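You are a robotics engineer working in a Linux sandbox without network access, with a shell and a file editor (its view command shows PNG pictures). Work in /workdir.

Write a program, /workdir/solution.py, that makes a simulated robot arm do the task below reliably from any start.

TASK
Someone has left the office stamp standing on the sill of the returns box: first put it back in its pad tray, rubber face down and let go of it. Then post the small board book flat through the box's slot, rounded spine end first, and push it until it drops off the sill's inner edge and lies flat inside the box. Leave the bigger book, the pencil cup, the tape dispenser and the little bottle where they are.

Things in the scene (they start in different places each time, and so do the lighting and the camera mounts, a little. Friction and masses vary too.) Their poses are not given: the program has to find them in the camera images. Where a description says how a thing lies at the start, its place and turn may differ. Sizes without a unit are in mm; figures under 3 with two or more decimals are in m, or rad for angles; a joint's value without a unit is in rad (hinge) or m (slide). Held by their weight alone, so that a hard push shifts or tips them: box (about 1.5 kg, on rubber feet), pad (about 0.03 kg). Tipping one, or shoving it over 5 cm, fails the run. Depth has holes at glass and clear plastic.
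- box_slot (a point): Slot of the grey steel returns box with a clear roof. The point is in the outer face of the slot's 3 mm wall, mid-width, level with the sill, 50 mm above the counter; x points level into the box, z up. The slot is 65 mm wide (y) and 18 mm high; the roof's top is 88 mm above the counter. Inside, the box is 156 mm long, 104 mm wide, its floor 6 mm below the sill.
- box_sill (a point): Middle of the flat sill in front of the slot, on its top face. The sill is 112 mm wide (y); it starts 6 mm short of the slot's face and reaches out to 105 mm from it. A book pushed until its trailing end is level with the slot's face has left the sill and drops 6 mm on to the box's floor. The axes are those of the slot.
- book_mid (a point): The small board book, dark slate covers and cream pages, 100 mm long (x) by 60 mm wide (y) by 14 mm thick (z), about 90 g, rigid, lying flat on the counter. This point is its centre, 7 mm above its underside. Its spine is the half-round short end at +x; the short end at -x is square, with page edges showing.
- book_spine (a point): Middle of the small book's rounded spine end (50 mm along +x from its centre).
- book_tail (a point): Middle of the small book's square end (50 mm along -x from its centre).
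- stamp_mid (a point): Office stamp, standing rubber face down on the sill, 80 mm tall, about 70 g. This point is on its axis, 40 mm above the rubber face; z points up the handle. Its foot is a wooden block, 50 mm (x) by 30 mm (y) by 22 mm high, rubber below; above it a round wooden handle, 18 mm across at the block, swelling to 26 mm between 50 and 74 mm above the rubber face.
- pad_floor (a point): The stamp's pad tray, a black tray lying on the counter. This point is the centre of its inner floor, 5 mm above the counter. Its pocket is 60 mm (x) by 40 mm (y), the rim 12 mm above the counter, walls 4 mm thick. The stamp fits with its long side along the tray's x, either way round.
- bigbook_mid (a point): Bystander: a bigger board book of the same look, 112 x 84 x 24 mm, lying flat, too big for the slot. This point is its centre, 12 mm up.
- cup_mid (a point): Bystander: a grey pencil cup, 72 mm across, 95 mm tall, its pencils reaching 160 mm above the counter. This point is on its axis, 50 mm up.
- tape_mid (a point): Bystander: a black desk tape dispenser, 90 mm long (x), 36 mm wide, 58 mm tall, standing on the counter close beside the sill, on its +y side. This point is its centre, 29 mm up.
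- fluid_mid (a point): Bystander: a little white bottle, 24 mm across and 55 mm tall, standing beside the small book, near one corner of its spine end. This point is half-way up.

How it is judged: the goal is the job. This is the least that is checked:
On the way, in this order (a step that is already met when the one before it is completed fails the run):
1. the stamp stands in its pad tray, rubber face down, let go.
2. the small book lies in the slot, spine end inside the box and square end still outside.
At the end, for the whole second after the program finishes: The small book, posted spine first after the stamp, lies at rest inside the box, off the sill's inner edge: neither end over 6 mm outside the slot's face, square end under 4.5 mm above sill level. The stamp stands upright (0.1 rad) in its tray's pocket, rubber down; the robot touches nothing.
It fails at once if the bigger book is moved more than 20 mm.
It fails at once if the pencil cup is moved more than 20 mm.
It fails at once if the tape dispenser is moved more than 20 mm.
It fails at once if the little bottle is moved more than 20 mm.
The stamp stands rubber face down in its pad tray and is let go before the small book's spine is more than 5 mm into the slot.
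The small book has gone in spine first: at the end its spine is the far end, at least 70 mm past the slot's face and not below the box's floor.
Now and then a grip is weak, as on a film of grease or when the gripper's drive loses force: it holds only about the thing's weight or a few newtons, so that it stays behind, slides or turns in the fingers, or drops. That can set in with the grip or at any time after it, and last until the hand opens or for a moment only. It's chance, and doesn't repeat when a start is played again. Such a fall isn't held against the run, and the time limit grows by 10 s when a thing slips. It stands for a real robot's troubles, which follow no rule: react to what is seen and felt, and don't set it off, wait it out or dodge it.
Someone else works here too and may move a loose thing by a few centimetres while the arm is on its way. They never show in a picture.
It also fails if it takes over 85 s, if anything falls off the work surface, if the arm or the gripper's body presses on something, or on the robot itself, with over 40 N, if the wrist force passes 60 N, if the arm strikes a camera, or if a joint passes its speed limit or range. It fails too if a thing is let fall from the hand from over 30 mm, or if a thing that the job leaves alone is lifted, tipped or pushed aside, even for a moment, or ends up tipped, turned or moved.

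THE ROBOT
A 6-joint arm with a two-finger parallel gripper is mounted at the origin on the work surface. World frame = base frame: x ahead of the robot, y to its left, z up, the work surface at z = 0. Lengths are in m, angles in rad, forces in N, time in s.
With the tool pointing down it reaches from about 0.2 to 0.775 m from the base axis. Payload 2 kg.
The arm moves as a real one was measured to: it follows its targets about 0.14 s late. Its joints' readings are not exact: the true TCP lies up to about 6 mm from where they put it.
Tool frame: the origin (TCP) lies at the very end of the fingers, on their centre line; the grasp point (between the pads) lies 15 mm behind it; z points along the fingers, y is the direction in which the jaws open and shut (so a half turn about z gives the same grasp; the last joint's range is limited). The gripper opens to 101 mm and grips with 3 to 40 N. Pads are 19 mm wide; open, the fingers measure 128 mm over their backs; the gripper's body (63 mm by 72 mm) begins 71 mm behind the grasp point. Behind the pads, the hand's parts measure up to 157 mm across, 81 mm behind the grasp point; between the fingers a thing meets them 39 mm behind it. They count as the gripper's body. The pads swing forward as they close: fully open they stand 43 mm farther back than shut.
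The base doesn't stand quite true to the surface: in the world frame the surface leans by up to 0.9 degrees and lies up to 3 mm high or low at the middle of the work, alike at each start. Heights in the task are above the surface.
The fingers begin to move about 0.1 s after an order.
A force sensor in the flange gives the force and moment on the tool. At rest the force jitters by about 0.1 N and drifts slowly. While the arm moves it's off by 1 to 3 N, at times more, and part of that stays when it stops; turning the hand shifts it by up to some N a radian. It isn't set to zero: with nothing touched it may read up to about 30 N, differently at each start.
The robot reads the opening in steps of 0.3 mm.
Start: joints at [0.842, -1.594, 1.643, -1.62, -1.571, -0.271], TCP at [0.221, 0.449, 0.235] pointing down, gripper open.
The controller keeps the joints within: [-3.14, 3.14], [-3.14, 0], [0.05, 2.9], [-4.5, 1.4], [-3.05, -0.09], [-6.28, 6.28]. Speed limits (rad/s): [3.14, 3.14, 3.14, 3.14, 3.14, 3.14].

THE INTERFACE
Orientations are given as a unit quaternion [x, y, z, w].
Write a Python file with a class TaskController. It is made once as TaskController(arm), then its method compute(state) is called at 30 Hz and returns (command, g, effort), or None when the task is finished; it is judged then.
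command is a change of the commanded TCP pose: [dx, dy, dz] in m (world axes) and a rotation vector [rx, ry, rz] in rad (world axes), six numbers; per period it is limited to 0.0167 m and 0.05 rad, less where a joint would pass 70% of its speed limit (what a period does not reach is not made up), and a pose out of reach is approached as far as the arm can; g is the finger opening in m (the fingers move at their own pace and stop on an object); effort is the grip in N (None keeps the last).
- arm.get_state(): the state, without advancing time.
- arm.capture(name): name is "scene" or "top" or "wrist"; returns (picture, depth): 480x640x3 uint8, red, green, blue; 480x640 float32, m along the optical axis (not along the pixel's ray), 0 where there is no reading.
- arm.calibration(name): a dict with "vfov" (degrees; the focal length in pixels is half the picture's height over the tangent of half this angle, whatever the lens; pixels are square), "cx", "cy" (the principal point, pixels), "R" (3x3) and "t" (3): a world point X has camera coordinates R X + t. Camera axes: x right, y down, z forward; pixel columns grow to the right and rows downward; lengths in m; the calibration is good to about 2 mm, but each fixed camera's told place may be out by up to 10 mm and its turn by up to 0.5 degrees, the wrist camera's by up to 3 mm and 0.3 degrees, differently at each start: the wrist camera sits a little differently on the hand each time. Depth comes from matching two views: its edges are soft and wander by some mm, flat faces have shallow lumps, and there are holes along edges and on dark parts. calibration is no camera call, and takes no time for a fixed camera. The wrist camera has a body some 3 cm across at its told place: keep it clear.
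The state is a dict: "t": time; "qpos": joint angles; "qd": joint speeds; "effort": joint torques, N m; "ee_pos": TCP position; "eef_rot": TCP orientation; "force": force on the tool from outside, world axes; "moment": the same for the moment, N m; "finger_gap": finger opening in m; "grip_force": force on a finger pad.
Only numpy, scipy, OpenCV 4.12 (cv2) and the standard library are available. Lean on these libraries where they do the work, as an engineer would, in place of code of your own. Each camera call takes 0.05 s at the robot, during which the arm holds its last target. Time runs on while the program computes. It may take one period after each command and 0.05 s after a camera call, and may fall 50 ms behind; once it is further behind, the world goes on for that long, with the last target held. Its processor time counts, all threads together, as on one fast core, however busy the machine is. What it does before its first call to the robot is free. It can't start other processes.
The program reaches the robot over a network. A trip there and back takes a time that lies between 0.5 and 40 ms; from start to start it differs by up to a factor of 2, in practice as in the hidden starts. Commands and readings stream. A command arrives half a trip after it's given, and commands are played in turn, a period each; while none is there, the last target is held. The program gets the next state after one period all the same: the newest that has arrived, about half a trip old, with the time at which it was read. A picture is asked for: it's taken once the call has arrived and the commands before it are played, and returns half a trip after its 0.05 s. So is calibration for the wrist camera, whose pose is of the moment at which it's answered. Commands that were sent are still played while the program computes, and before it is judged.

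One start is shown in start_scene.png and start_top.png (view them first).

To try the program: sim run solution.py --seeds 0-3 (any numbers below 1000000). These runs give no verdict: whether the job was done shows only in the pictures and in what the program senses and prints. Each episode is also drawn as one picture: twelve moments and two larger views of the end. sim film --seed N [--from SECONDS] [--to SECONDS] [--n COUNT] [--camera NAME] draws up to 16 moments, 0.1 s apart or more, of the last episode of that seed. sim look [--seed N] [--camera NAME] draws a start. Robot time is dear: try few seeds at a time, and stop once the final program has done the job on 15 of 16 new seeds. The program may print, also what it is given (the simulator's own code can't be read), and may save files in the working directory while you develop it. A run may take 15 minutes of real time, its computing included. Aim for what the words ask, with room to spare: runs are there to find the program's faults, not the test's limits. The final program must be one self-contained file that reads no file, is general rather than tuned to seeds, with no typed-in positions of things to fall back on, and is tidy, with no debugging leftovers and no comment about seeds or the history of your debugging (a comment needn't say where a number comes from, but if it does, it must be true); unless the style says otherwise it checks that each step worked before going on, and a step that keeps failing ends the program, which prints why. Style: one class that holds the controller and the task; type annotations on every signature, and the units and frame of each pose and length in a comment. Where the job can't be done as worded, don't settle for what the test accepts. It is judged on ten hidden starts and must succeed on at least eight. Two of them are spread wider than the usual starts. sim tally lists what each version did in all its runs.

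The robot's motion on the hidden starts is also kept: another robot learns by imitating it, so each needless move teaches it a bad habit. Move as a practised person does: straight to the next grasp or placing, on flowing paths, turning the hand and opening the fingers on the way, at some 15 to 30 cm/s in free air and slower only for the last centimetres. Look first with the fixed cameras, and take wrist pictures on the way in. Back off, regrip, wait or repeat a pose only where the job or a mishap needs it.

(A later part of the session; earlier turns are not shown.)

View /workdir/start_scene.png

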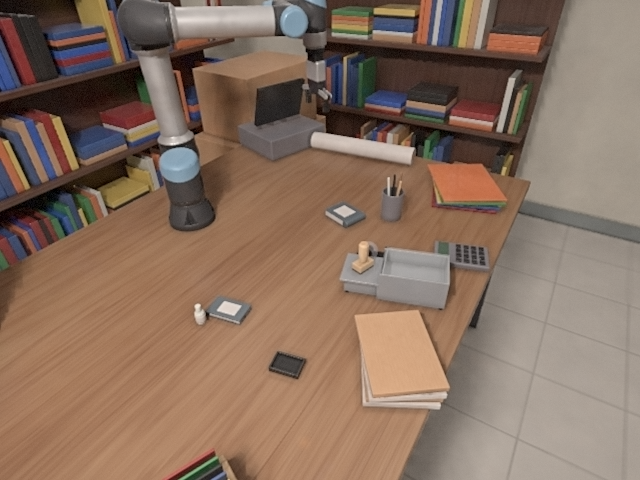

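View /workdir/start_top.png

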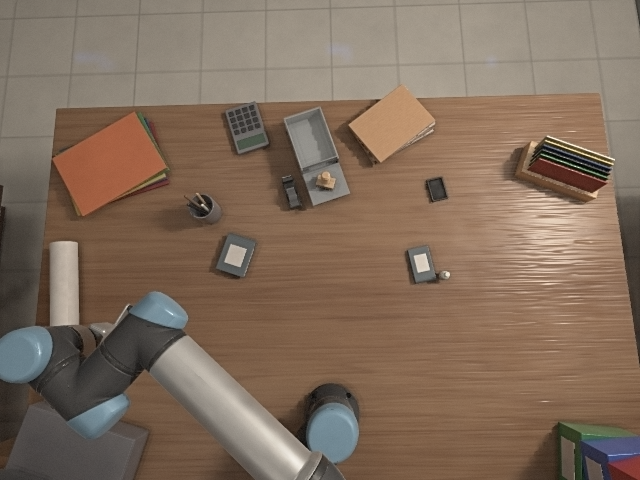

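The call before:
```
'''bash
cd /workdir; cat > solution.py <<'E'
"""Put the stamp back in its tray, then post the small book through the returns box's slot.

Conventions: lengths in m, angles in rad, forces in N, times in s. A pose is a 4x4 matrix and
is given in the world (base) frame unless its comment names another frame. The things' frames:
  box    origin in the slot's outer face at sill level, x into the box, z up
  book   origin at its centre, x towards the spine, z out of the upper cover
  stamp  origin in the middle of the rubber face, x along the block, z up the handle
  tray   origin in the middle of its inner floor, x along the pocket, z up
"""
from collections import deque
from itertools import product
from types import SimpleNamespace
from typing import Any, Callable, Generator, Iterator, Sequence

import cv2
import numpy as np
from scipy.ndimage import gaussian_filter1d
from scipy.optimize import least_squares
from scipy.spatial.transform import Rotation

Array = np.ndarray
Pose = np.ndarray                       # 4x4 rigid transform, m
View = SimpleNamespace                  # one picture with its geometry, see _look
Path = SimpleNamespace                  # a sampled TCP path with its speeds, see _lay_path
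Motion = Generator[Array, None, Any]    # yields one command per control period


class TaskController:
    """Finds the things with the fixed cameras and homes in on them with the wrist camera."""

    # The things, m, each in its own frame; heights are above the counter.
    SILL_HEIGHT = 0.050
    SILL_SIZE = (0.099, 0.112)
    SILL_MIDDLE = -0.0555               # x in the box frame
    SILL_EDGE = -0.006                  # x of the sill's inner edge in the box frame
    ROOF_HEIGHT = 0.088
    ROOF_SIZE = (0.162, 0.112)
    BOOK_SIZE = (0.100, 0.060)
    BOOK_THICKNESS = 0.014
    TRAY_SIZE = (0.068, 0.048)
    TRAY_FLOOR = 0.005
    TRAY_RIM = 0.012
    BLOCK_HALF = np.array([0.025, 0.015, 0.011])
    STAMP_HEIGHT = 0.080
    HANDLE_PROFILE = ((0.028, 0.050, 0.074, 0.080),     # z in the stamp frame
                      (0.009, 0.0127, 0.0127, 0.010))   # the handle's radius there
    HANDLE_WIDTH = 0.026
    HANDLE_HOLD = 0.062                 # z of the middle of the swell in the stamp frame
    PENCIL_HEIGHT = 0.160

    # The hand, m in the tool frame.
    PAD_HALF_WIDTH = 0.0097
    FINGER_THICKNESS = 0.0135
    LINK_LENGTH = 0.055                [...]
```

            arch = path.poses[path.length < path.length[-1] - slide - 0.012 * bool(beyond)][::4]
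            swept = arch[:, :2, :3] @ points.T + arch[:, :2, 3:]
            sideways = np.linalg.norm(np.diff(swept, axis=0), axis=1)
            cost = length(corners) + 12 * (self._crowding(arch[1:], points) * sideways).max(1).sum()
            if cost < least:
                least, self.path = cost, path
        self._pace(end_speed, slow)

    def _withdraw(self, back: float, up: float, level: bool = False) -> None:
        """Plan a move back from the slot and up (m); if `level`, wholly back before it rises."""
        start = self.target[:3, 3]
        behind = start - back * self.poses["box"][:3, 0]
        corner = behind if level else (start + behind) / 2
        goal = self.target.copy()
        goal[:3, 3] = behind + (0, 0, up)
        self.path = self._lay_path([start, corner, goal[:3, 3]], goal, back * level * 0.7, 0.0)
        self._pace(self.FREE_SPEED, 0.0)

    def _lay_path(self, corners: Sequence[Array], goal: Pose, straight: float,
                  settle: float) -> Path:
        """Sample a path through rounded corners (world, m) from the commanded pose to `goal`.

        The first `straight` m are not rounded; the hand turns between there and `settle` m from
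        the end. The path has the TCP `poses` and the `length` up to each, m.
        """
        corners = np.array(corners)
        distinct = np.linalg.norm(np.diff(corners, axis=0), axis=1) > 1e-4
        corners = np.vstack([corners[0], corners[1:][distinct] if distinct.any() else corners[-1]])
        legs = np.maximum(np.linalg.norm(np.diff(corners, axis=0), axis=1), 1e-6)
        rounding = np.minimum(np.column_stack([legs, legs]) / 2, 0.12)  # at each leg's two ends
        rounding[0, 1] = np.clip(legs[0] - straight, 0, 0.12)
        rounding[-1, 0] = min(legs[-1] * 0.65, 0.06)
        if len(legs) > 2 and legs[-1] * goal[2, 2] ** 2 > 2 * abs(corners[-1, 2] - corners[-2, 2]):
            rounding[-1, 0] = min(rounding[-1, 0], 0.016)
        share = np.linspace(0, 1, 24)[:, None]
        outline = [corners[:1]]
        for i in range(1, len(legs)):
            before = corners[i] + (corners[i - 1] - corners[i]) * rounding[i - 1, 1] / legs[i - 1]
            after = corners[i] + (corners[i + 1] - corners[i]) * rounding[i, 0] / legs[i]
            outline.append((1 - share) ** 2 * before + 2 * share * (1 - share) * corners[i]
                           + share ** 2 * after)
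        outline = np.vstack([*outline, corners[-1:]])
        run = self._running_sum(np.linalg.norm(np.diff(outline, axis=0), axis=1) + 1e-9)
        length = np.linspace(0, run[-1], max(int(run[-1] / 0.003), 30))

        # The turn is a spin about the vertical, within the last joint's range, and a small tilt.
        quaternion = Rotation.from_matrix(goal[:3, :3] @ self.target[:3, :3].T).as_quat(True)
        spin = 2 * np.arctan2(quaternion[2], quaternion[3])
        swing = np.arctan2(goal[1, 3], goal[0, 3]) - np.arctan2(corners[0, 1], corners[0, 0])
        last_joint = self.state["qpos"][5] + swing - spin
        if abs(last_joint) > 5.6:
            spin += 2 * np.pi * np.sign(last_joint)
        tilt = self._rotvec((self._pose(rotvec=(0, 0, -spin)) @ goal)[:3, :3] @ self.target[:3, :3].T)
        turned = self._ease(length, min(straight, run[-1] / 4), max(run[-1] - settle, run[-1] / 2))
        poses = np.tile(np.eye(4), (len(length), 1, 1))
        poses[:, :3, :3] = (Rotation.from_rotvec(np.outer(turned, (0, 0, spin))).as_matrix()
                            @ Rotation.from_rotvec(np.outer(turned, tilt)).as_matrix()
                            @ self.target[:3, :3])
        poses[:, :3, 3] = np.column_stack([np.interp(length, run, axis) for axis in outline.T])
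        return Path(poses=poses, length=length, goal=goal, index=0.0)

    def _pace(self, end_speed: float, slow: float, speed: float = FREE_SPEED) -> None:
        """Give the path its speed limits (m/s): `speed`, and `end_speed` for the last `slow` m."""
        path = self.path
        path.caps = np.where(path.length > path.length[-1] - slow, end_speed, speed)
        self._limit_speeds()

    def _limit_speeds(self) -> None:
        """Work out how fast each part of the path may be taken, given its bends and turns."""
        path = self.path
        moves = np.diff(path.poses[:, :3, 3], axis=0)
        turns = Rotation.from_matrix(
            path.poses[1:, :3, :3] @ path.poses[:-1, :3, :3].transpose(0, 2, 1)).as_rotvec()
        swings = np.diff(np.arctan2(path.poses[:, 1, 3], path.poses[:, 0, 3]))
        both = np.hstack([moves, turns * self.TURN_RADIUS])
        steps = np.linalg.norm(both, axis=1) + 1e-9
        durations = np.max([np.linalg.norm(moves, axis=1) / path.caps[1:],
                            np.linalg.norm(turns, axis=1) / self.TURN_SPEED,
                            np.linalg.norm(turns[:, :2], axis=1) / 0.7,
                            np.abs(turns[:, 2] - swings) / 2.0], axis=0) + 1e-9
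        bends = np.linalg.norm(np.gradient(both / steps[:, None], axis=0), axis=1) / steps
        limits = np.minimum(steps / durations,
                            np.sqrt(1.2 / (gaussian_filter1d(bends, 1.5) + 1e-6)))
        path.progress = self._running_sum(steps)  # m, turning included
        braking = np.append(limits, 0.0) ** 2 + 2 * self.ACCELERATION * path.progress
        path.squared_limits = (np.minimum.accumulate(braking[::-1])[::-1]
                               - 2 * self.ACCELERATION * path.progress)

    def _steer(self, goal: Pose, done_by: float) -> None:
        """Bend the rest of the path to end in `goal`, finishing `done_by` m before its end."""
        path = self.path
        here = np.interp(path.index, np.arange(len(path.length)), path.length)
        there = min(max(path.length[-1] - done_by, here + 0.012), path.length[-1])
        share = self._ease(path.length, here, there)[:, None]
        change = goal @ np.linalg.inv(path.goal)
        points = path.poses[:, :3, 3]
        points += share * (self._apply(change, points) - points)
        path.poses[:, :3, :3] = (Rotation.from_rotvec(share * self._rotvec(change[:3, :3])).as_matrix()
                                 @ path.poses[:, :3, :3])
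        path.goal = goal
        self._limit_speeds()

    def _step(self, braking: bool = False) -> Array:
        """The command that moves one period along the path."""
        path = self.path
        samples = np.arange(len(path.length))
        progress = np.interp(path.index, samples, path.progress)
        ahead = progress + self.speed * self.PERIOD / 2
        limit = 0.0 if braking else np.sqrt(
            max(np.interp(ahead, path.progress, path.squared_limits), 0.01 ** 2))
        gain = self.ACCELERATION * self.PERIOD
        self.speed = float(np.clip(limit, self.speed - 2 * gain, self.speed + gain))
        path.index = np.interp(progress + self.speed * self.PERIOD, path.progress, samples)
        if path.index == samples[-1]:
            self.speed = 0.0
        first = min(int(path.index), len(samples) - 2)
        return self._command(self._between(*path.poses[first:first + 2], path.index - first))

    def _command(self, pose: Pose) -> Array:
        """The command that moves the target to a TCP pose, or as far as one period allows."""
        move = pose[:3, 3] - self.target[:3, 3]
        turn = self._rotvec(pose[:3, :3] @ self.target[:3, :3].T)
        command = np.concatenate([move, turn]) / max(
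            1.0, np.linalg.norm(move) / 0.016, np.linalg.norm(turn) / 0.0495)
        moved = self._pose(self.target[:3, 3] + command[:3], command[3:])
        moved[:3, :3] = moved[:3, :3] @ self.target[:3, :3]
        self.target = moved
        return command

    def _left(self) -> float:
        """The length of path still to go, m."""
        length = self.path.length
        return length[-1] - np.interp(self.path.index, np.arange(len(length)), length)

    def _advance(self, left: float) -> Motion:
        """Follow the path until `left` m of it remain."""
        while self._left() > left:
            yield self._step()
            self._check_grip()

    def _finish(self, limit: float = np.inf, settle: bool = True) -> Motion:
        """Follow the path to its end; stop and return True if the force changes by `limit` N."""
        resting = np.median(self.forces, axis=0)
        waited = 0
        while self._left() > 0 or (settle and waited < 15 and np.linalg.norm(
                self.state["ee_pos"] - self.target[:3, 3]) > 0.0006):
            waited += self._left() == 0
            yield self._step()
            self._check_grip()
            if np.linalg.norm((self.forces[-1] + self.forces[-2]) / 2 - resting) > limit:
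                self.speed = 0.0
                touching = self._tool(self.state)
                for _ in range(3):
                    yield self._command(touching)
                return True
        return False

    def _brake(self) -> Motion:
        """Come to rest along the path."""
        while self.speed > 0:
            yield self._step(braking=True)

    # ------------------------------------------------------------------ obstacles

    def _map_obstacles(self, views: Sequence[View]) -> None:
        """Note the height of everything on the counter but the arm, the stamp and the flat things."""
        for view in views:
            height = cv2.medianBlur(np.where(view.depth > 0, view.height, 0).astype(np.float32), 3)
            arm = cv2.dilate((height > 0.19).astype(np.uint8), np.ones((9, 9))) > 0
            solid = (height > 0.019) & (view.depth > 0) & ~arm
            cells = ((view.points[solid][:, :2] - self.map_corner) / self.CELL).astype(int)
            inside = ((cells >= 0) & (cells < self.heights.shape)).all(axis=1)
            np.maximum.at(self.heights, tuple(cells[inside].T), height[solid][inside])
        sill = self.poses["box"] @ self._pose((self.SILL_MIDDLE, 0, 0))
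        roof = self.poses["box"] @ self._pose((self.ROOF_SIZE[0] / 2, 0, 0))
        for pose, size in ((sill, self.SILL_SIZE), (roof, self.ROOF_SIZE)):
            self._mark(pose, np.add(size, 0.02), 0.0)
        # Depth misses thin pencils and clear tape, so what it does show is built up to cover them.
        for seen, top, spread in ((0.075, self.PENCIL_HEIGHT, 5), (0.032, 0.058, 3)):
            part = cv2.morphologyEx((self.heights > seen).astype(np.uint8), cv2.MORPH_CLOSE,
                                    np.ones((9, 9)))
            self.heights = np.maximum(self.heights,
                                      cv2.dilate(part, np.ones((spread, spread))) * np.float32(top))
        self._mark(sill, self.SILL_SIZE, self.SILL_HEIGHT)
        self._mark(roof, self.ROOF_SIZE, self.ROOF_HEIGHT)
        self._measure_room()

    def _mark(self, pose: Pose, size: Sequence[float], height: float) -> None:
        """Set the obstacle height (m) within a rectangle of this size (m) around a pose."""
        corners = np.array([(1, 1, 0), (1, -1, 0), (-1, -1, 0), (-1, 1, 0)]) * (*size, 0) / 2
        cells = (self._apply(pose, corners)[:, :2] - self.map_corner) / self.CELL
        cv2.fillConvexPoly(self.heights, cells[:, ::-1].astype(np.int32), height)

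    def _measure_room(self) -> None:
        """For each layer of the map, the level distance from each cell to an obstacle."""
        tops = np.where(self.heights > 0, self.heights + self.TOP_MARGIN, -1)
        self.room = self.CELL * np.array([
            cv2.distanceTransform((tops < level).astype(np.uint8), cv2.DIST_L2, 3)
            for level in np.arange(22) * self.LAYER])

    def _crowding(self, poses: Array, points: Array) -> Array:
        """For TCP poses and tool-frame points (m): 0 if well clear, up to 1 inside an obstacle."""
        world = (poses[:, :3, :3] @ points.T + poses[:, :3, 3:]).transpose(0, 2, 1)
        cells = np.dstack([world[..., 2] / self.LAYER + 0.5,
                           (world[..., :2] - self.map_corner) / self.CELL]).astype(int)
        cells = np.clip(cells, 0, np.array(self.room.shape) - 1)
        room = self.room[cells[..., 0], cells[..., 1], cells[..., 2]]
        return np.clip(1 - room / self.SIDE_MARGIN, 0, 1) ** 2

    def _hand_points(self, gap: float) -> Array:
        """Points that outline the fingers, their links, the body and the camera (tool frame, m)."""
        tips = -self._retraction(gap)
        fingers = [(x, side * (gap / 2 + out), tips - back)
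                   for x in (-0.01, 0.01) for side in (-1, 1)
                   for out, back in ((0, 0), (self.FINGER_THICKNESS, 0), (0.02, 0.04), (0.03, 0.055))]
        body = list(product((-0.036, 0, 0.036), (-0.036, 0, 0.036), (-0.086,)))
        camera = self.mount[:3, 3] + list(product((-0.045, -0.015, 0.018), (-0.018, 0.018), (0.018,)))
        return np.vstack([fingers, body, camera])

    def _held_points(self) -> Array:
        """Points on the underside of the thing in the hand (tool frame, m)."""
        if not self.holding:
            return np.zeros((0, 3))
        half = (self.BLOCK_HALF * (1, 1, 0) if self.holding == "stamp"
                else np.array([*self.BOOK_SIZE, self.BOOK_THICKNESS]) / 2)
        return self._apply(self.held, half * list(product((-1, -0.33, 0.33, 1), (-1, 0, 1), (-1,))))

    # ------------------------------------------------------------------ cameras

    def _survey(self) -> None:
        """Calibrate the wrist camera on the fingers, find all four things and map the obstacles."""
        self.mount = np.linalg.inv(self.target) @ self._lens("wrist").pose
        views = [self._look("top"), self._look("wrist", calibrate=True)]
        everywhere = self._pose((0.45, 0, 0))
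        for camera in range(3):
            if camera == 2:
                views.append(self._look("scene"))
            view = views[camera]
            if "box" not in self.poses and camera != 1:
                self._find_roof(view, everywhere)
            searches = {"tray": (everywhere, 0.55), "book": (everywhere, 0.55)}
            if "box" in self.poses:
                searches["stamp"] = (self.poses["box"] @ self._pose((self.SILL_MIDDLE, 0, 0)), 0.08)
            for name in searches.keys() - self.poses.keys():
                pose = self.finders[name](view, *searches[name])
                if pose is not None:
                    self.poses[name] = self._towards_bottle(view, pose) if name == "book" else pose
            if len(self.poses) == len(self.finders):
                self._map_obstacles(views)
                return
        raise RuntimeError(f"no camera shows the {' or '.join(self.finders.keys() - self.poses)}")

    def _lens(self, camera: str) -> SimpleNamespace:
        """A camera's `focal` length and `centre` (px), pixel `rays` (its frame) and told `pose`."""
        if camera not in self.lenses:
            told = self.arm.calibration(camera)
            focal = 240 / np.tan(np.radians(told["vfov"]) / 2)
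            centre = np.array([told["cx"], told["cy"]])
            columns, rows = np.meshgrid((np.arange(640) - centre[0]) / focal,
                                        (np.arange(480) - centre[1]) / focal)
            from_world = self._pose(told["t"])
            from_world[:3, :3] = told["R"]
            self.lenses[camera] = SimpleNamespace(
                focal=focal, centre=centre, pose=np.linalg.inv(from_world),
                rays=np.dstack([columns, rows, np.ones_like(rows)]).astype(np.float32))
        return self.lenses[camera]

    def _look(self, camera: str, calibrate: bool = False) -> View:
        """Take a picture.

        The view has the `camera`, `tool` and `counter` poses and, per pixel: `depth` (m, 0 on the
        hand), world `points` (m), `height` above the counter (m), `warmth` (red less blue) and
        whether it is `wooden` in colour.
        """
        lens = self._lens(camera)
        before = self.arm.get_state()
        picture, depth = self.arm.capture(camera)
        after = self.arm.get_state()
        tool = self._between(self._tool(before), self._tool(after),
                             max(0.0, 1 - self.PICTURE_TIME / max(after["t"] - before["t"], 1e-3)))
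        red, green, blue = cv2.split(picture.astype(np.float32))
        view = View(lens=lens, tool=tool, camera=lens.pose, depth=depth, warmth=red - blue,
                    close=camera == "wrist")
        seen = cv2.multiply(lens.rays, cv2.merge([depth] * 3))
        if view.close:
            if calibrate:
                self._calibrate_mount(seen, red, after["finger_gap"])
            view.camera = tool @ self.mount
            view.depth = np.where(self._hand_mask(seen, depth, after["finger_gap"]), 0, depth)

        chroma = cv2.blur(view.warmth / (red + green + blue + 15), (3, 3))
        sparse = (slice(None, None, 8),) * 2
        points = self._apply(view.camera, seen[sparse])
        bare = ((view.depth[sparse] > 0) & (chroma[sparse] > 0.1) & (np.abs(points[..., 2]) < 0.035)
                & (np.linalg.norm(points[..., :2], axis=-1) < 0.9))
        if bare.sum() < 50:
            raise RuntimeError(f"the {camera} camera does not show the counter")
        view.counter = self._fit_plane(points[bare], self._pose((0, 0, np.median(points[bare][:, 2]))),
                                       (0.02, 0.01, 0.005, 0.004, 0.004))
        if not view.close:
            # A fixed camera is off by more than the counter is, so its counter is put at z = 0.
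            view.camera, view.counter = np.linalg.inv(view.counter) @ view.camera, np.eye(4)
        view.wooden = chroma > 0.5 * np.median(chroma[sparse][bare])
        view.points = cv2.transform(seen, view.camera[:3])
        view.height = cv2.transform(seen, (np.linalg.inv(view.counter) @ view.camera)[2:3])
        return view

    def _calibrate_mount(self, seen: Array, red: Array, gap: float) -> None:
        """Shift the wrist camera's told place so that the open fingers appear where they are."""
        lens = self._lens("wrist")
        points = self._apply(self.mount, seen[240:].reshape(-1, 3))
        x, y, _ = points[np.abs(points[:, 2] - self.OPEN_TIP_OUTLINE + 0.014) < 0.008].T
        middle = gap / 2 + 0.006
        inner = [y[(np.abs(y - side * gap / 2) < 0.005) & (np.abs(x) < 0.005)] for side in (-1, 1)]
        front = x[(np.abs(np.abs(y) - middle) < 0.002) & (np.abs(x - self.PAD_HALF_WIDTH) < 0.006)]
        if min(map(len, [*inner, front])) < 20:
            return
        self.mount[:2, 3] -= (np.median(front) - self.PAD_HALF_WIDTH,
                              (np.median(inner[0]) + np.median(inner[1])) / 2)
        along = np.arange(-0.007, 0.007, 0.0001)
        across = [side * middle + offset for side in (-1, 1) for offset in (-0.002, 0, 0.002)]
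        lines = [[(self.PAD_HALF_WIDTH, y, self.OPEN_TIP_OUTLINE + z) for z in along] for y in across]
        pixels, _ = self._project(lens, self.mount, np.array(lines))
        brightness = cv2.remap(red, pixels, None, cv2.INTER_LINEAR).mean(axis=0)
        self.mount[2, 3] -= np.clip(along[gaussian_filter1d(brightness, 5, order=1).argmax()],
                                    -0.0035, 0.0035)

    def _hand_mask(self, seen: Array, depth: Array, gap: float) -> Array:
        """The wrist picture's pixels that show the hand, from its points (camera frame, m)."""
        x, y, z = cv2.split(cv2.transform(seen, self.mount[:3]))
        beside = (np.abs(y) > gap / 2 - 0.0015) & (z < 0.003 - self._retraction(gap))
        hand = (depth > 0) & (np.abs(x) < 0.04) & ((beside & (np.abs(x) < 0.014)) | (z < -0.06))
        return cv2.dilate(hand.astype(np.uint8), np.ones((7, 7))) > 0

    def _project(self, lens: SimpleNamespace, camera: Pose, points: Array) -> tuple[Array, Array]:
        """Pixels and depths (m) of points (m) given in the same frame as the camera's pose."""
        local = self._apply(np.linalg.inv(camera), points).astype(np.float32)
        depth = np.maximum(local[..., 2], 0.01)
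        return (local[..., :2] / depth[..., None] * lens.focal + lens.centre).astype(np.float32), depth

    def _sample(self, view: View, frame: Pose, points: Array) -> tuple[Array, Array, Array]:
        """What a view shows at a grid of points (m, in `frame`).

        Returns how far above each point the seen surface lies along the frame's z (m, NaN if
        unknown), the warmth there, and whether it is wooden.
        """
        camera = np.linalg.inv(frame) @ view.camera
        pixels, depth = self._project(view.lens, camera, points)
        reading = cv2.remap(view.depth, pixels, None, cv2.INTER_NEAREST)
        above = np.where(reading > 0, (camera[2, 3] - points[..., 2]) * (1 - reading / depth), np.nan)
        return (above, cv2.remap(view.warmth, pixels, None, cv2.INTER_LINEAR),
                cv2.remap(view.wooden.view(np.uint8), pixels, None, cv2.INTER_NEAREST) > 0)

    # ------------------------------------------------------------------ finding things

    def _update(self, name: str, view: View, reach: float = 0.07, required: bool = False) -> bool:
        """Look for a thing within `reach` m of where it was; return whether it was found."""
        pose = self.finders[name](view, self.poses[name], reach)
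        if pose is not None:
            self.poses[name] = pose
        elif required:
            raise RuntimeError(f"the wrist camera does not show the {name} where it should be")
        return pose is not None

    def _update_box(self, view: View, required: bool = False) -> None:
        """Refine the box's pose; the first sighting also takes out the fixed camera's offset."""
        before = self.poses["box"]
        if self._update("box", view, 0.04, required) and not self.registered:
            self.registered = True
            offset = (self.poses["box"] - before)[:2, 3]
            if np.linalg.norm(offset) < 0.025:
                self.map_corner += offset
                for name in ("tray", "book"):
                    self.poses[name][:2, 3] += offset

    def _update_held(self, view: View) -> None:
        """Measure how the thing sits in the fingers."""
        pose = self.finders[self.holding](view, view.tool @ self.held, 0.05)
        if pose is None:
            return
        held = np.linalg.inv(view.tool) @ pose
        if self.holding == "book":
            # The jaws centre the book and square it; it can only slide and pitch between them.
            pitch = np.arctan2(-held[0, 2], -held[2, 2])
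            held = (self._pose((held[0, 3], 0, held[2, 3]), (0, pitch, 0))
                    @ self._downward(0 if held[0, 0] > 0 else np.pi))
        self.held = held

    def _find_roof(self, view: View, around: Pose) -> None:
        """Find the box by the hole its clear roof leaves in the depth, and the sill at one end."""
        def hole(above: Array, wooden: Array) -> Array:
            return np.where(np.isnan(above) & ~wooden, 1, -1)

        def sill_share(box: Pose) -> float:
            above, _, _ = self._sample(view, box, self._grid((-0.09, -0.02), (-0.045, 0.045), 0.005))
            return np.mean(np.abs(above) < 0.008)

        roof = self._seat(view, around, self.ROOF_HEIGHT)
        for reach in (0.4, 0.02):
            roof = self._match_rectangle(view, roof, self.ROOF_SIZE, reach, hole)
            if roof is None:
                return
        to_slot = self._pose((-self.ROOF_SIZE[0] / 2, 0, self.SILL_HEIGHT - self.ROOF_HEIGHT))
        box = max((roof @ self._pose(rotvec=(0, 0, yaw)) @ to_slot for yaw in (0, np.pi)),
                  key=sill_share)
        if sill_share(box) > 0.2:
            self.poses["box"] = box

    def _find_box(self, view: View, guess: Pose, reach: float) -> Pose | None:
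        """The box's pose, from the outline of its sill."""
        to_sill = self._pose((self.SILL_MIDDLE, 0, 0))
        sill = self._match_rectangle(view, self._seat(view, guess @ to_sill, self.SILL_HEIGHT),
                                     self.SILL_SIZE, reach, self._face(0.005, 0.005), turn=0.2)
        if sill is None:
            return None
        return self._snap_to_edges(view, sill, self.SILL_SIZE, 0.002) @ np.linalg.inv(to_sill)

    def _find_tray(self, view: View, guess: Pose, reach: float) -> Pose | None:
        """The tray's pose, from the outline of its rim."""
        rim = self._match_rectangle(view, self._seat(view, guess, self.TRAY_RIM), self.TRAY_SIZE,
                                    reach, self._face(0.010, 0.005))
        if rim is None:
            return None
        rim = self._snap_to_edges(view, rim, self.TRAY_SIZE, self.TRAY_RIM)
        return rim @ self._pose((0, 0, self.TRAY_FLOOR - self.TRAY_RIM))

    def _find_book(self, view: View, guess: Pose, reach: float) -> Pose | None:
        """The small book's pose, from its upper cover, wherever it lies or is held."""
        to_cover = self._pose((0, 0, self.BOOK_THICKNESS / 2))
        for plane, radius in self._cover_planes(view, guess @ to_cover, reach):
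            cover = self._match_rectangle(view, plane, self.BOOK_SIZE, radius, self._face(0.005, 0.005))
            if cover is None:
                continue
            if view.close:
                cover = self._snap_to_edges(view, self._level_cover(view, cover), self.BOOK_SIZE, 0.007)
                cover = self._towards_spine(view, cover)
            return cover @ np.linalg.inv(to_cover)
        return None

    def _cover_planes(self, view: View, guess: Pose, reach: float) -> Iterator[tuple[Pose, float]]:
        """Planes in which the book's cover may lie, likeliest first, each with a search radius (m)."""
        if view.close and guess[2, 3] > 0.03 and guess[2, 2] > 0.5:
            yield guess, reach
        if not self.holding:
            yield self._seat(view, guess, self.BOOK_THICKNESS), reach
        if reach > 0.4:
            return
        stride = 4 if view.close else 2
        points = view.points[::stride, ::stride][
            ((view.depth > 0) & ~view.wooden & (view.height > 0.004))[::stride, ::stride]]
        points = points[np.linalg.norm((points - guess[:3, 3])[:, :2], axis=1) < reach + 0.03]
        random = np.random.default_rng(0)
        for _ in range(5):
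            if len(points) < 100:
                return
            points = random.permutation(points)
            planes = [self._fit_plane(points[np.linalg.norm(points - point, axis=1) < 0.015],
                                      self._pose(point, (0, 0, self._yaw(guess))), (1.0,))
                      for point in points[:12]]
            members = [np.abs((points - plane[:3, 3]) @ plane[:3, 2]) < 0.003 for plane in planes]
            best = np.argmax(np.sum(members, axis=1))
            yield self._fit_plane(points, planes[best], (0.003, 0.002)), reach + 0.05
            points = points[~members[best]]

    def _level_cover(self, view: View, cover: Pose) -> Pose:
        """Fit the cover's height and tilt to the depth; a book lying flat takes the counter's."""
        grid = self._grid((-0.04, 0.04), (-0.024, 0.024), 0.002)
        pixels, _ = self._project(view.lens, np.linalg.inv(cover) @ view.camera, grid)
        known = cv2.remap(view.depth, pixels, None, cv2.INTER_NEAREST) > 0
        cover = self._fit_plane(cv2.remap(view.points, pixels, None, cv2.INTER_NEAREST)[known],
                                cover, (0.006, 0.003, 0.002))
        if not self.holding and cover[:3, 2] @ view.counter[:3, 2] > np.cos(0.03):
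            return self._seat(view, cover, (np.linalg.inv(view.counter) @ cover)[2, 3])
        return cover

    def _towards_spine(self, view: View, cover: Pose) -> Pose:
        """Turn the cover's pose round if its x points away from the end that curves down."""
        sags = []
        for yaw in (0, np.pi):
            grid = self._grid((0.030, 0.060), (-0.022, 0.022), 0.0005)
            above, _, _ = self._sample(view, cover @ self._pose(rotvec=(0, 0, yaw)), grid)
            if np.isnan(above).mean() > 0.2:
                return cover
            profile = np.median(np.nan_to_num(above, nan=-0.005), axis=0)
            edge = np.argmax(profile < -0.004)
            if edge < 24:
                return cover
            sags.append(profile[edge - 24:edge - 16].mean() - profile[edge - 7:edge - 3].mean())
        return cover @ self._pose(rotvec=(0, 0, np.pi)) if sags[1] > sags[0] + 0.0004 else cover

    def _towards_bottle(self, view: View, book: Pose) -> Pose:
        """Turn the book's pose round if its x points away from the bottle at its spine end."""
        x, y, _ = self._apply(np.linalg.inv(book), view.points[
            (view.depth > 0) & (view.height > 0.032) & (view.height < 0.06)]).T
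        beside = np.hypot(np.abs(x) - 0.05, np.abs(y) - 0.05) < 0.022
        return book @ self._pose(rotvec=(0, 0, np.pi)) if np.sign(x[beside]).sum() < 0 else book

    def _find_stamp(self, view: View, guess: Pose, reach: float) -> Pose | None:
        """The stamp's pose, standing, held or fallen, fitted to the wood that rises off the counter."""
        near = np.hypot(*cv2.split(view.points[..., :2] - guess[:2, 3].astype(np.float32))) < reach + 0.06
        mask = near & view.wooden & (view.depth > 0) & (view.height > 0.005) & (view.height < 0.3)
        mask = cv2.morphologyEx(mask.astype(np.uint8), cv2.MORPH_CLOSE, np.ones((3, 3)))
        mask = cv2.morphologyEx(mask, cv2.MORPH_OPEN, np.ones((7, 7) if view.close else (3, 3)))
        count, labels, stats, _ = cv2.connectedComponentsWithStats(mask)
        blobs = []
        for label in range(1, count):
            left, top, width, height, area = stats[label]
            window = np.s_[top:top + height, left:left + width]
            member = (labels[window] == label) & (view.depth[window] > 0)
            if 4e-4 < area * (np.median(view.depth[window][member]) / view.lens.focal) ** 2 < 5e-3:
                points = view.points[window][member].astype(float)
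                blobs.append(points[::1 + len(points) // 700])
        middle = self._apply(guess, (0, 0, self.STAMP_HEIGHT / 2))
        blobs.sort(key=lambda points: np.linalg.norm(np.median(points, axis=0) - middle))
        tolerance = 0.0015 if view.close else 0.004
        for points in blobs[:3]:
            fits = []
            for start in self._stamp_starts(view, points, guess):
                fits.append(self._fit_stamp(points, start, tolerance))
                if fits[-1][0] > 0.9:
                    break
            share, stamp = max(fits, key=lambda fit: fit[0])
            if share > 0.7:
                return self._straighten(stamp, guess if self.holding else view.counter,
                                        0.05 if view.close else 0.25)
        return None

    def _stamp_starts(self, view: View, points: Array, guess: Pose) -> Iterator[Pose]:
        """Starting poses for the stamp's fit to points (world, m): as it was, standing, lying."""
        if self.holding:
            yield guess
        summit = np.percentile(points[:, 2], 97)
        foot = np.median(points[points[:, 2] > summit - 0.008], axis=0) * (1, 1, 0)
        foot[2] = summit - self.STAMP_HEIGHT
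        if foot[2] > view.counter[2, 3] - 0.03:
            for yaw in (0, np.pi / 2, np.pi / 4, -np.pi / 4):
                yield self._pose(foot, (0, 0, self._yaw(guess) + yaw))
        centre = np.median(points, axis=0) - (0, 0, 0.012)
        long_way = np.linalg.svd(points[:, :2] - points[:, :2].mean(axis=0), full_matrices=False)[2][0]
        for yaw, roll in product((0, np.pi), (np.pi / 2, 0)):
            yield (self._pose(centre, (0, 0, np.arctan2(long_way[1], long_way[0]) + yaw))
                   @ self._pose((-0.034, 0, 0), (0, np.pi / 2, 0)) @ self._pose(rotvec=(0, 0, roll)))

    def _fit_stamp(self, points: Array, start: Pose, tolerance: float) -> tuple[float, Pose]:
        """Fit the stamp's shape to points (world, m); return the share within tolerance, and the pose."""
        to_middle = self._pose((0, 0, self.STAMP_HEIGHT / 2))
        local = self._apply(np.linalg.inv(start @ to_middle), points)

        def distances(change: Array) -> Array:
            x, y, z = ((local - change[:3]) @ cv2.Rodrigues(change[3:] / 0.03)[0]).T
            z = z + self.STAMP_HEIGHT / 2
            beyond = np.abs([x, y, z - self.BLOCK_HALF[2]]) - self.BLOCK_HALF[:, None]
            block = np.linalg.norm(np.maximum(beyond, 0), axis=0) + np.minimum(beyond.max(axis=0), 0)
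            beyond = np.array([np.hypot(x, y) - np.interp(z, *self.HANDLE_PROFILE),
                               np.maximum(z - self.STAMP_HEIGHT, self.BLOCK_HALF[2] - z)])
            handle = np.hypot(*np.maximum(beyond, 0)) + np.minimum(beyond.max(axis=0), 0)
            return np.minimum(block, handle)

        fit = least_squares(distances, np.zeros(6), loss="soft_l1", f_scale=tolerance / 2,
                            x_scale=0.005, ftol=1e-3, gtol=None, max_nfev=25)
        pose = start @ to_middle @ self._pose(fit.x[:3], fit.x[3:] / 0.03) @ np.linalg.inv(to_middle)
        return np.mean(np.abs(fit.fun) < tolerance), pose

    def _straighten(self, stamp: Pose, reference: Pose, within: float) -> Pose:
        """Take out a tilt of the stamp against a reference's z that is below `within` rad."""
        if stamp[:3, 2] @ reference[:3, 2] < np.cos(within):
            return stamp
        middle = self._apply(stamp, (0, 0, self.STAMP_HEIGHT / 2))
        return (self._pose(middle, np.cross(stamp[:3, 2], reference[:3, 2]))
                @ self._pose(-middle) @ stamp)

    def _sill_is_clear(self, view: View) -> bool:
        """Whether nothing lies on the sill in front of the slot."""
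        grid = self._grid((-0.06, self.SILL_EDGE - 0.002), (-0.025, 0.025), 0.001)
        above, _, _ = self._sample(view, self.poses["box"], grid)
        return bool(np.mean(np.abs(above) < 0.003) > 0.4
                    and np.mean((above > 0.009) & (above < 0.024)) < 0.015)

    @staticmethod
    def _face(below: float, over: float) -> Callable[[Array, Array], Array]:
        """Evidence for a face that is not wooden and lies within these distances (m) of a plane.

        It is 1 for, -1 against, and 0 where something hides the plane.
        """
        def evidence(above: Array, wooden: Array) -> Array:
            return np.where(above < over, np.where((above > -below) & ~wooden, 1, -1), 0)

        return evidence

    def _match_rectangle(self, view: View, guess: Pose, size: Sequence[float], reach: float,
                         evidence: Callable[[Array, Array], Array],
                         turn: float = np.pi / 2) -> Pose | None:
        """Find a face of this size (m) in the guess's plane, within `reach` m and `turn` rad."""
        cell, turn_step = (0.004, 0.13) if reach > 0.2 else (0.002, 0.05)
        inner = np.round(np.divide(size, cell)).astype(int)
        outer = inner + 2 * round(0.008 / cell)
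        half = int((reach + np.hypot(*size) / 2) / cell) + 4
        span = (-half * cell, half * cell)
        above, _, wooden = self._sample(view, guess, self._grid(span, span, cell))
        votes = evidence(above, wooden).astype(np.float32)
        offset = (inner % 2 - 1) / 2    # of an even-sized filter's middle from its anchor, cells

        def total(image: Array, box: Array) -> Array:
            return cv2.boxFilter(image, -1, tuple(box.tolist()), normalize=False,
                                 borderType=cv2.BORDER_CONSTANT)

        matches = []
        for yaw in np.arange(-round(turn / turn_step), round(turn / turn_step) + 1) * turn_step:
            turned = cv2.warpAffine(votes, cv2.getRotationMatrix2D((half, half), np.degrees(yaw), 1),
                                    votes.shape)
            scores = 2 * total(turned, inner) - total(turned, outer)
            _, score, _, at = cv2.minMaxLoc(scores)
            matches.append((score, yaw, at, turned))
            if yaw == 0:
                unmoved = (scores[half, half], 0.0, (half, half), turned)
        best = max(matches, key=lambda match: match[0])
        # Where part of the face is hidden many places fit alike; then the guess stands.
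        stays = unmoved[0] > 0.95 * best[0]
        score, yaw, at, turned = unmoved if stays else best
        if (total(turned, inner)[at[::-1]] < (0.15 if reach < 0.1 else 0.5) * inner.prod()
                or score < 0.7 * total(np.abs(turned), outer)[at[::-1]]):
            return None
        shift = (np.add(at, offset) - half) * cell
        return guess if stays else guess @ self._pose(rotvec=(0, 0, yaw)) @ self._pose((*shift, 0))

    def _snap_to_edges(self, view: View, face: Pose, size: Sequence[float], thickness: float) -> Pose:
        """Slide and turn a face in its plane on to the colour edges it has against the counter."""
        if not view.close:
            return face
        normals = np.repeat([(1, 0), (-1, 0), (0, 1), (0, -1)], 30, axis=0)
        along = np.tile(np.linspace(-0.88, 0.88, 30), 4)[:, None]
        rim = (normals + along * normals[:, ::-1]) * size / 2
        levers = rim[:, 0] * normals[:, 1] - rim[:, 1] * normals[:, 0]
        jacobian = np.column_stack([normals, levers / 0.05])
        for span in (0.005, 0.003):
            offsets = np.linspace(-span, span, 41)
            # A side that faces the camera meets the counter's colour at its lower edge.
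            facing = (((np.linalg.inv(face) @ view.camera)[:2, 3] - rim) * normals).sum(axis=1) > 0
            probes = np.dstack([rim[:, None] + normals[:, None] * offsets[:, None],
                                np.outer(facing, np.full(41, -thickness))])
            above, warmth, wooden = self._sample(view, face, probes)
            slopes = gaussian_filter1d(warmth, 2, axis=1, order=1)
            peaks = offsets[slopes.argmax(axis=1)]
            weights = np.maximum(slopes, 0) ** 2 * (np.abs(offsets - peaks[:, None]) < 0.0012) + 1e-9
            found = (weights * offsets).sum(axis=1) / weights.sum(axis=1)
            good = (~wooden[:, 0] & wooden[:, -1] & np.isfinite(above[:, [0, -1]]).all(axis=1)
                    & ~(above + probes[..., 2] > 0.005).any(axis=1))
            if good.sum() < 12:
                break
            change = least_squares(
                lambda c: np.concatenate([jacobian[good] @ c - found[good], 0.25 * c]) * 1000,
                np.zeros(3), loss="soft_l1", f_scale=0.3, x_scale=0.001, ftol=1e-4).x
            face = face @ self._pose((*change[:2], 0), (0, 0, change[2] / 0.05))
        return face

    # ------------------------------------------------------------------ geometry

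    def _fit_plane(self, points: Array, start: Pose, bands: Sequence[float]) -> Pose:
        """Tilt and raise a pose so its xy plane fits the points (world, m) within each band (m)."""
        local = self._apply(np.linalg.inv(start), points)
        design = np.column_stack([local[:, :2], np.ones(len(local))])
        plane = np.zeros(3)
        for band in bands:
            near = np.abs(local[:, 2] - design @ plane) < band
            if near.sum() > 5:
                plane = np.linalg.lstsq(design[near], local[near, 2], rcond=None)[0]
        slope = max(np.hypot(*plane[:2]), 1e-9)
        return start @ self._pose((0, 0, plane[2]),
                                  np.array([plane[1], -plane[0], 0]) * np.arctan(slope) / slope)

    def _seat(self, view: View, pose: Pose, height: float) -> Pose:
        """A pose at the same place and yaw, level with the view's counter and `height` m above it."""
        local = np.linalg.inv(view.counter) @ pose
        return view.counter @ self._pose((*local[:2, 3], height), (0, 0, self._yaw(local)))

    def _between(self, first: Pose, second: Pose, share: float) -> Pose:
        """The pose a share of the way from one pose to another."""
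        change = np.linalg.inv(first) @ second
        return first @ self._pose(share * change[:3, 3], share * self._rotvec(change[:3, :3]))

    def _tool(self, state: dict[str, Any]) -> Pose:
        """The TCP pose in a state."""
        return self._pose(state["ee_pos"], Rotation.from_quat(state["eef_rot"]).as_rotvec())

    def _downward(self, yaw: float) -> Pose:
        """The orientation with z pointing down and x at this yaw."""
        return self._pose(rotvec=(0, 0, yaw)) @ np.diag([1.0, -1.0, -1.0, 1.0])

    @staticmethod
    def _pose(position: Sequence[float] = (0, 0, 0), rotvec: Sequence[float] = (0, 0, 0)) -> Pose:
        """A pose from a position (m) and a rotation vector (rad)."""
        pose = np.eye(4)
        pose[:3, :3] = cv2.Rodrigues(np.array(rotvec, dtype=float))[0]
        pose[:3, 3] = position
        return pose

    @staticmethod
    def _rotvec(matrix: Array) -> Array:
        """The rotation vector of a rotation matrix, rad."""
        return Rotation.from_matrix(matrix).as_rotvec()

    @staticmethod
    def _yaw(pose: Pose) -> float:
        """The heading of a pose's x axis, rad."""
        return np.arctan2(pose[1, 0], pose[0, 0])

    @staticmethod
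    def _apply(pose: Pose, points: Array | Sequence[float]) -> Array:
        """Points (m) taken from a pose's own frame to the frame the pose is given in."""
        return np.asarray(points) @ pose[:3, :3].T + pose[:3, 3]

    @staticmethod
    def _grid(x_span: Sequence[float], y_span: Sequence[float], cell: float) -> Array:
        """Points `cell` m apart in the plane z = 0: x grows along a row, y down a column."""
        x, y = np.meshgrid(*(np.arange(low, high + cell / 2, cell) for low, high in (x_span, y_span)))
        return np.dstack([x, y, np.zeros_like(x)])

    @staticmethod
    def _ease(values: Array, start: float, end: float) -> Array:
        """A smooth step from 0 at `start` to 1 at `end`."""
        share = np.clip((values - start) / max(end - start, 1e-9), 0, 1)
        return share * share * (3 - 2 * share)

    @staticmethod
    def _running_sum(steps: Array) -> Array:
        """The sums of the first 0, 1, 2, ... steps."""
        return np.concatenate([[0.0], np.cumsum(steps)])
E
cat > off.py <<'E'
import pickle, time, sys, numpy as np, cv2, importlib
from solution import TaskController as TC
np.set_printoptions(precision=1,suppress=True,linewidth=200)
def ps(P): 
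    return 'None' if P is None else f"[{P[0,3]*1e3:.1f} {P[1,3]*1e3:.1f} {P[2,3]*1e3:.1f} yaw {np.degrees(np.arctan2(P[1,0],P[0,0])):.1f} tilt {np.degrees(np.arccos(min(1,abs(P[2,2])))):.1f}]"
class Arm:
    def __init__(s,d): s.d=d; s.q=[]
    def get_state(s): return s.q.pop(0) if s.q else s.d['state']
    def capture(s,n): return s.d[n][0],s.d[n][1]
    def calibration(s,n): return s.d[n][2]
def make(d):
    c=TC(Arm(d)); c.state=d['state']; c.target=c._tool(c.state); return c
E
cat > v.py <<'E'
from off import *
cv2.setNumThreads(1)
maps=[]
for k in range(12):
    c=make(pickle.load(open(f'data/start{k}.pkl','rb'))); t=time.process_time(); c._survey(); t=time.process_time()-t
    print(k,f'{t:.2f}',c.mount[:3,3]*1e3,*[n+ps(p) for n,p in sorted(c.poses.items())])
    maps.append(cv2.resize(cv2.applyColorMap(np.clip(c.heights[::-1,::-1]*1400,0,255).astype(np.uint8),cv2.COLORMAP_TURBO),None,fx=2,fy=2,interpolation=0))
cv2.imwrite('pics/a.png',np.vstack([np.hstack(maps[i*3:i*3+3]) for i in range(4)]))
log,pics=pickle.load(open('data/explore.pkl','rb'))
d=pickle.load(open('data/start0.pkl','rb')); c=make(d); c._survey(); P0=dict(c.poses)
for tag,(rgb,dep),cal,st,a,b,cc,n in pics[8:]:
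    d['wrist']=(rgb,dep,cal); c.arm.q=[a,b]; t=time.process_time(); v=c._look('wrist'); print(tag,f'look {time.process_time()-t:.3f}')
    for name in (['box','stamp'] if tag[0] in 'ms' else [tag[:4]]):
        t=time.process_time(); p=c.finders[name](v,P0[name],0.07); print('   ',name,ps(p),f'{time.process_time()-t:.3f}')
E
OMP_NUM_THREADS=1 OPENBLAS_NUM_THREADS=1 python3 v.py
```

View /workdir/pics/a.png

```text
0 0.61 [  89.4   15.4 -173. ] book[522.0 392.0 7.0 yaw 180.0 tilt 0.0] box[543.1 2.8 50.0 yaw -22.3 tilt 0.0] stamp[490.1 18.6 49.5 yaw -59.8 tilt 0.0] tray[495.7 393.5 5.0 yaw 81.9 tilt 0.0]
1 0.36 [  90.    16.1 -174.4] book[356.4 302.7 7.0 yaw 172.6 tilt 0.0] box[545.7 75.9 50.0 yaw -14.9 tilt 0.0] stamp[482.1 94.9 49.4 yaw -97.9 tilt 0.0] tray[330.0 307.9 5.0 yaw 81.9 tilt 0.0]
2 0.79 [  89.1   18.4 -173.9] book[448.0 -262.1 7.0 yaw 105.5 tilt 0.0] box[628.1 -19.8 50.0 yaw 17.8 tilt 0.0] stamp[609.4 83.8 17.3 yaw -12.6 tilt 76.7] tray[452.7 -298.6 5.0 yaw -67.0 tilt 0.0]
3 0.59 [  87.4   16.2 -172.7] book[592.8 313.5 7.0 yaw 142.8 tilt 0.0] box[623.0 14.0 50.0 yaw 0.0 tilt 0.0] stamp[568.7 8.2 50.6 yaw 45.9 tilt 0.0] tray[619.2 299.1 5.0 yaw 52.1 tilt 0.0]
4 0.40 [  87.4   16.5 -176. ] book[341.4 320.2 7.0 yaw -135.3 tilt 0.0] box[508.4 44.5 50.0 yaw -14.9 tilt 0.0] stamp[461.2 62.3 49.6 yaw -101.7 tilt 0.0] tray[361.9 337.5 5.0 yaw -44.7 tilt 0.0]
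5 0.39 [  85.6   15.6 -175.4] book[572.5 -211.6 7.0 yaw -165.1 tilt 0.0] box[637.9 102.5 50.0 yaw -7.4 tilt 0.0] stamp[588.5 109.5 48.3 yaw 13.9 tilt 0.0] tray[596.0 -204.4 5.0 yaw -74.5 tilt 0.0]
Traceback (most recent call last):
  File "/workdir/v.py", line 5, in <module>
    c=make(pickle.load(open(f'data/start{k}.pkl','rb'))); t=time.process_time(); c._survey(); t=time.process_time()-t
                                                                                 ~~~~~~~~~^^
  File "/workdir/solution.py", line 716, in _survey
    raise RuntimeError(f"no camera shows the {' or '.join(self.finders.keys() - self.poses)}")
RuntimeError: no camera shows the tray
```

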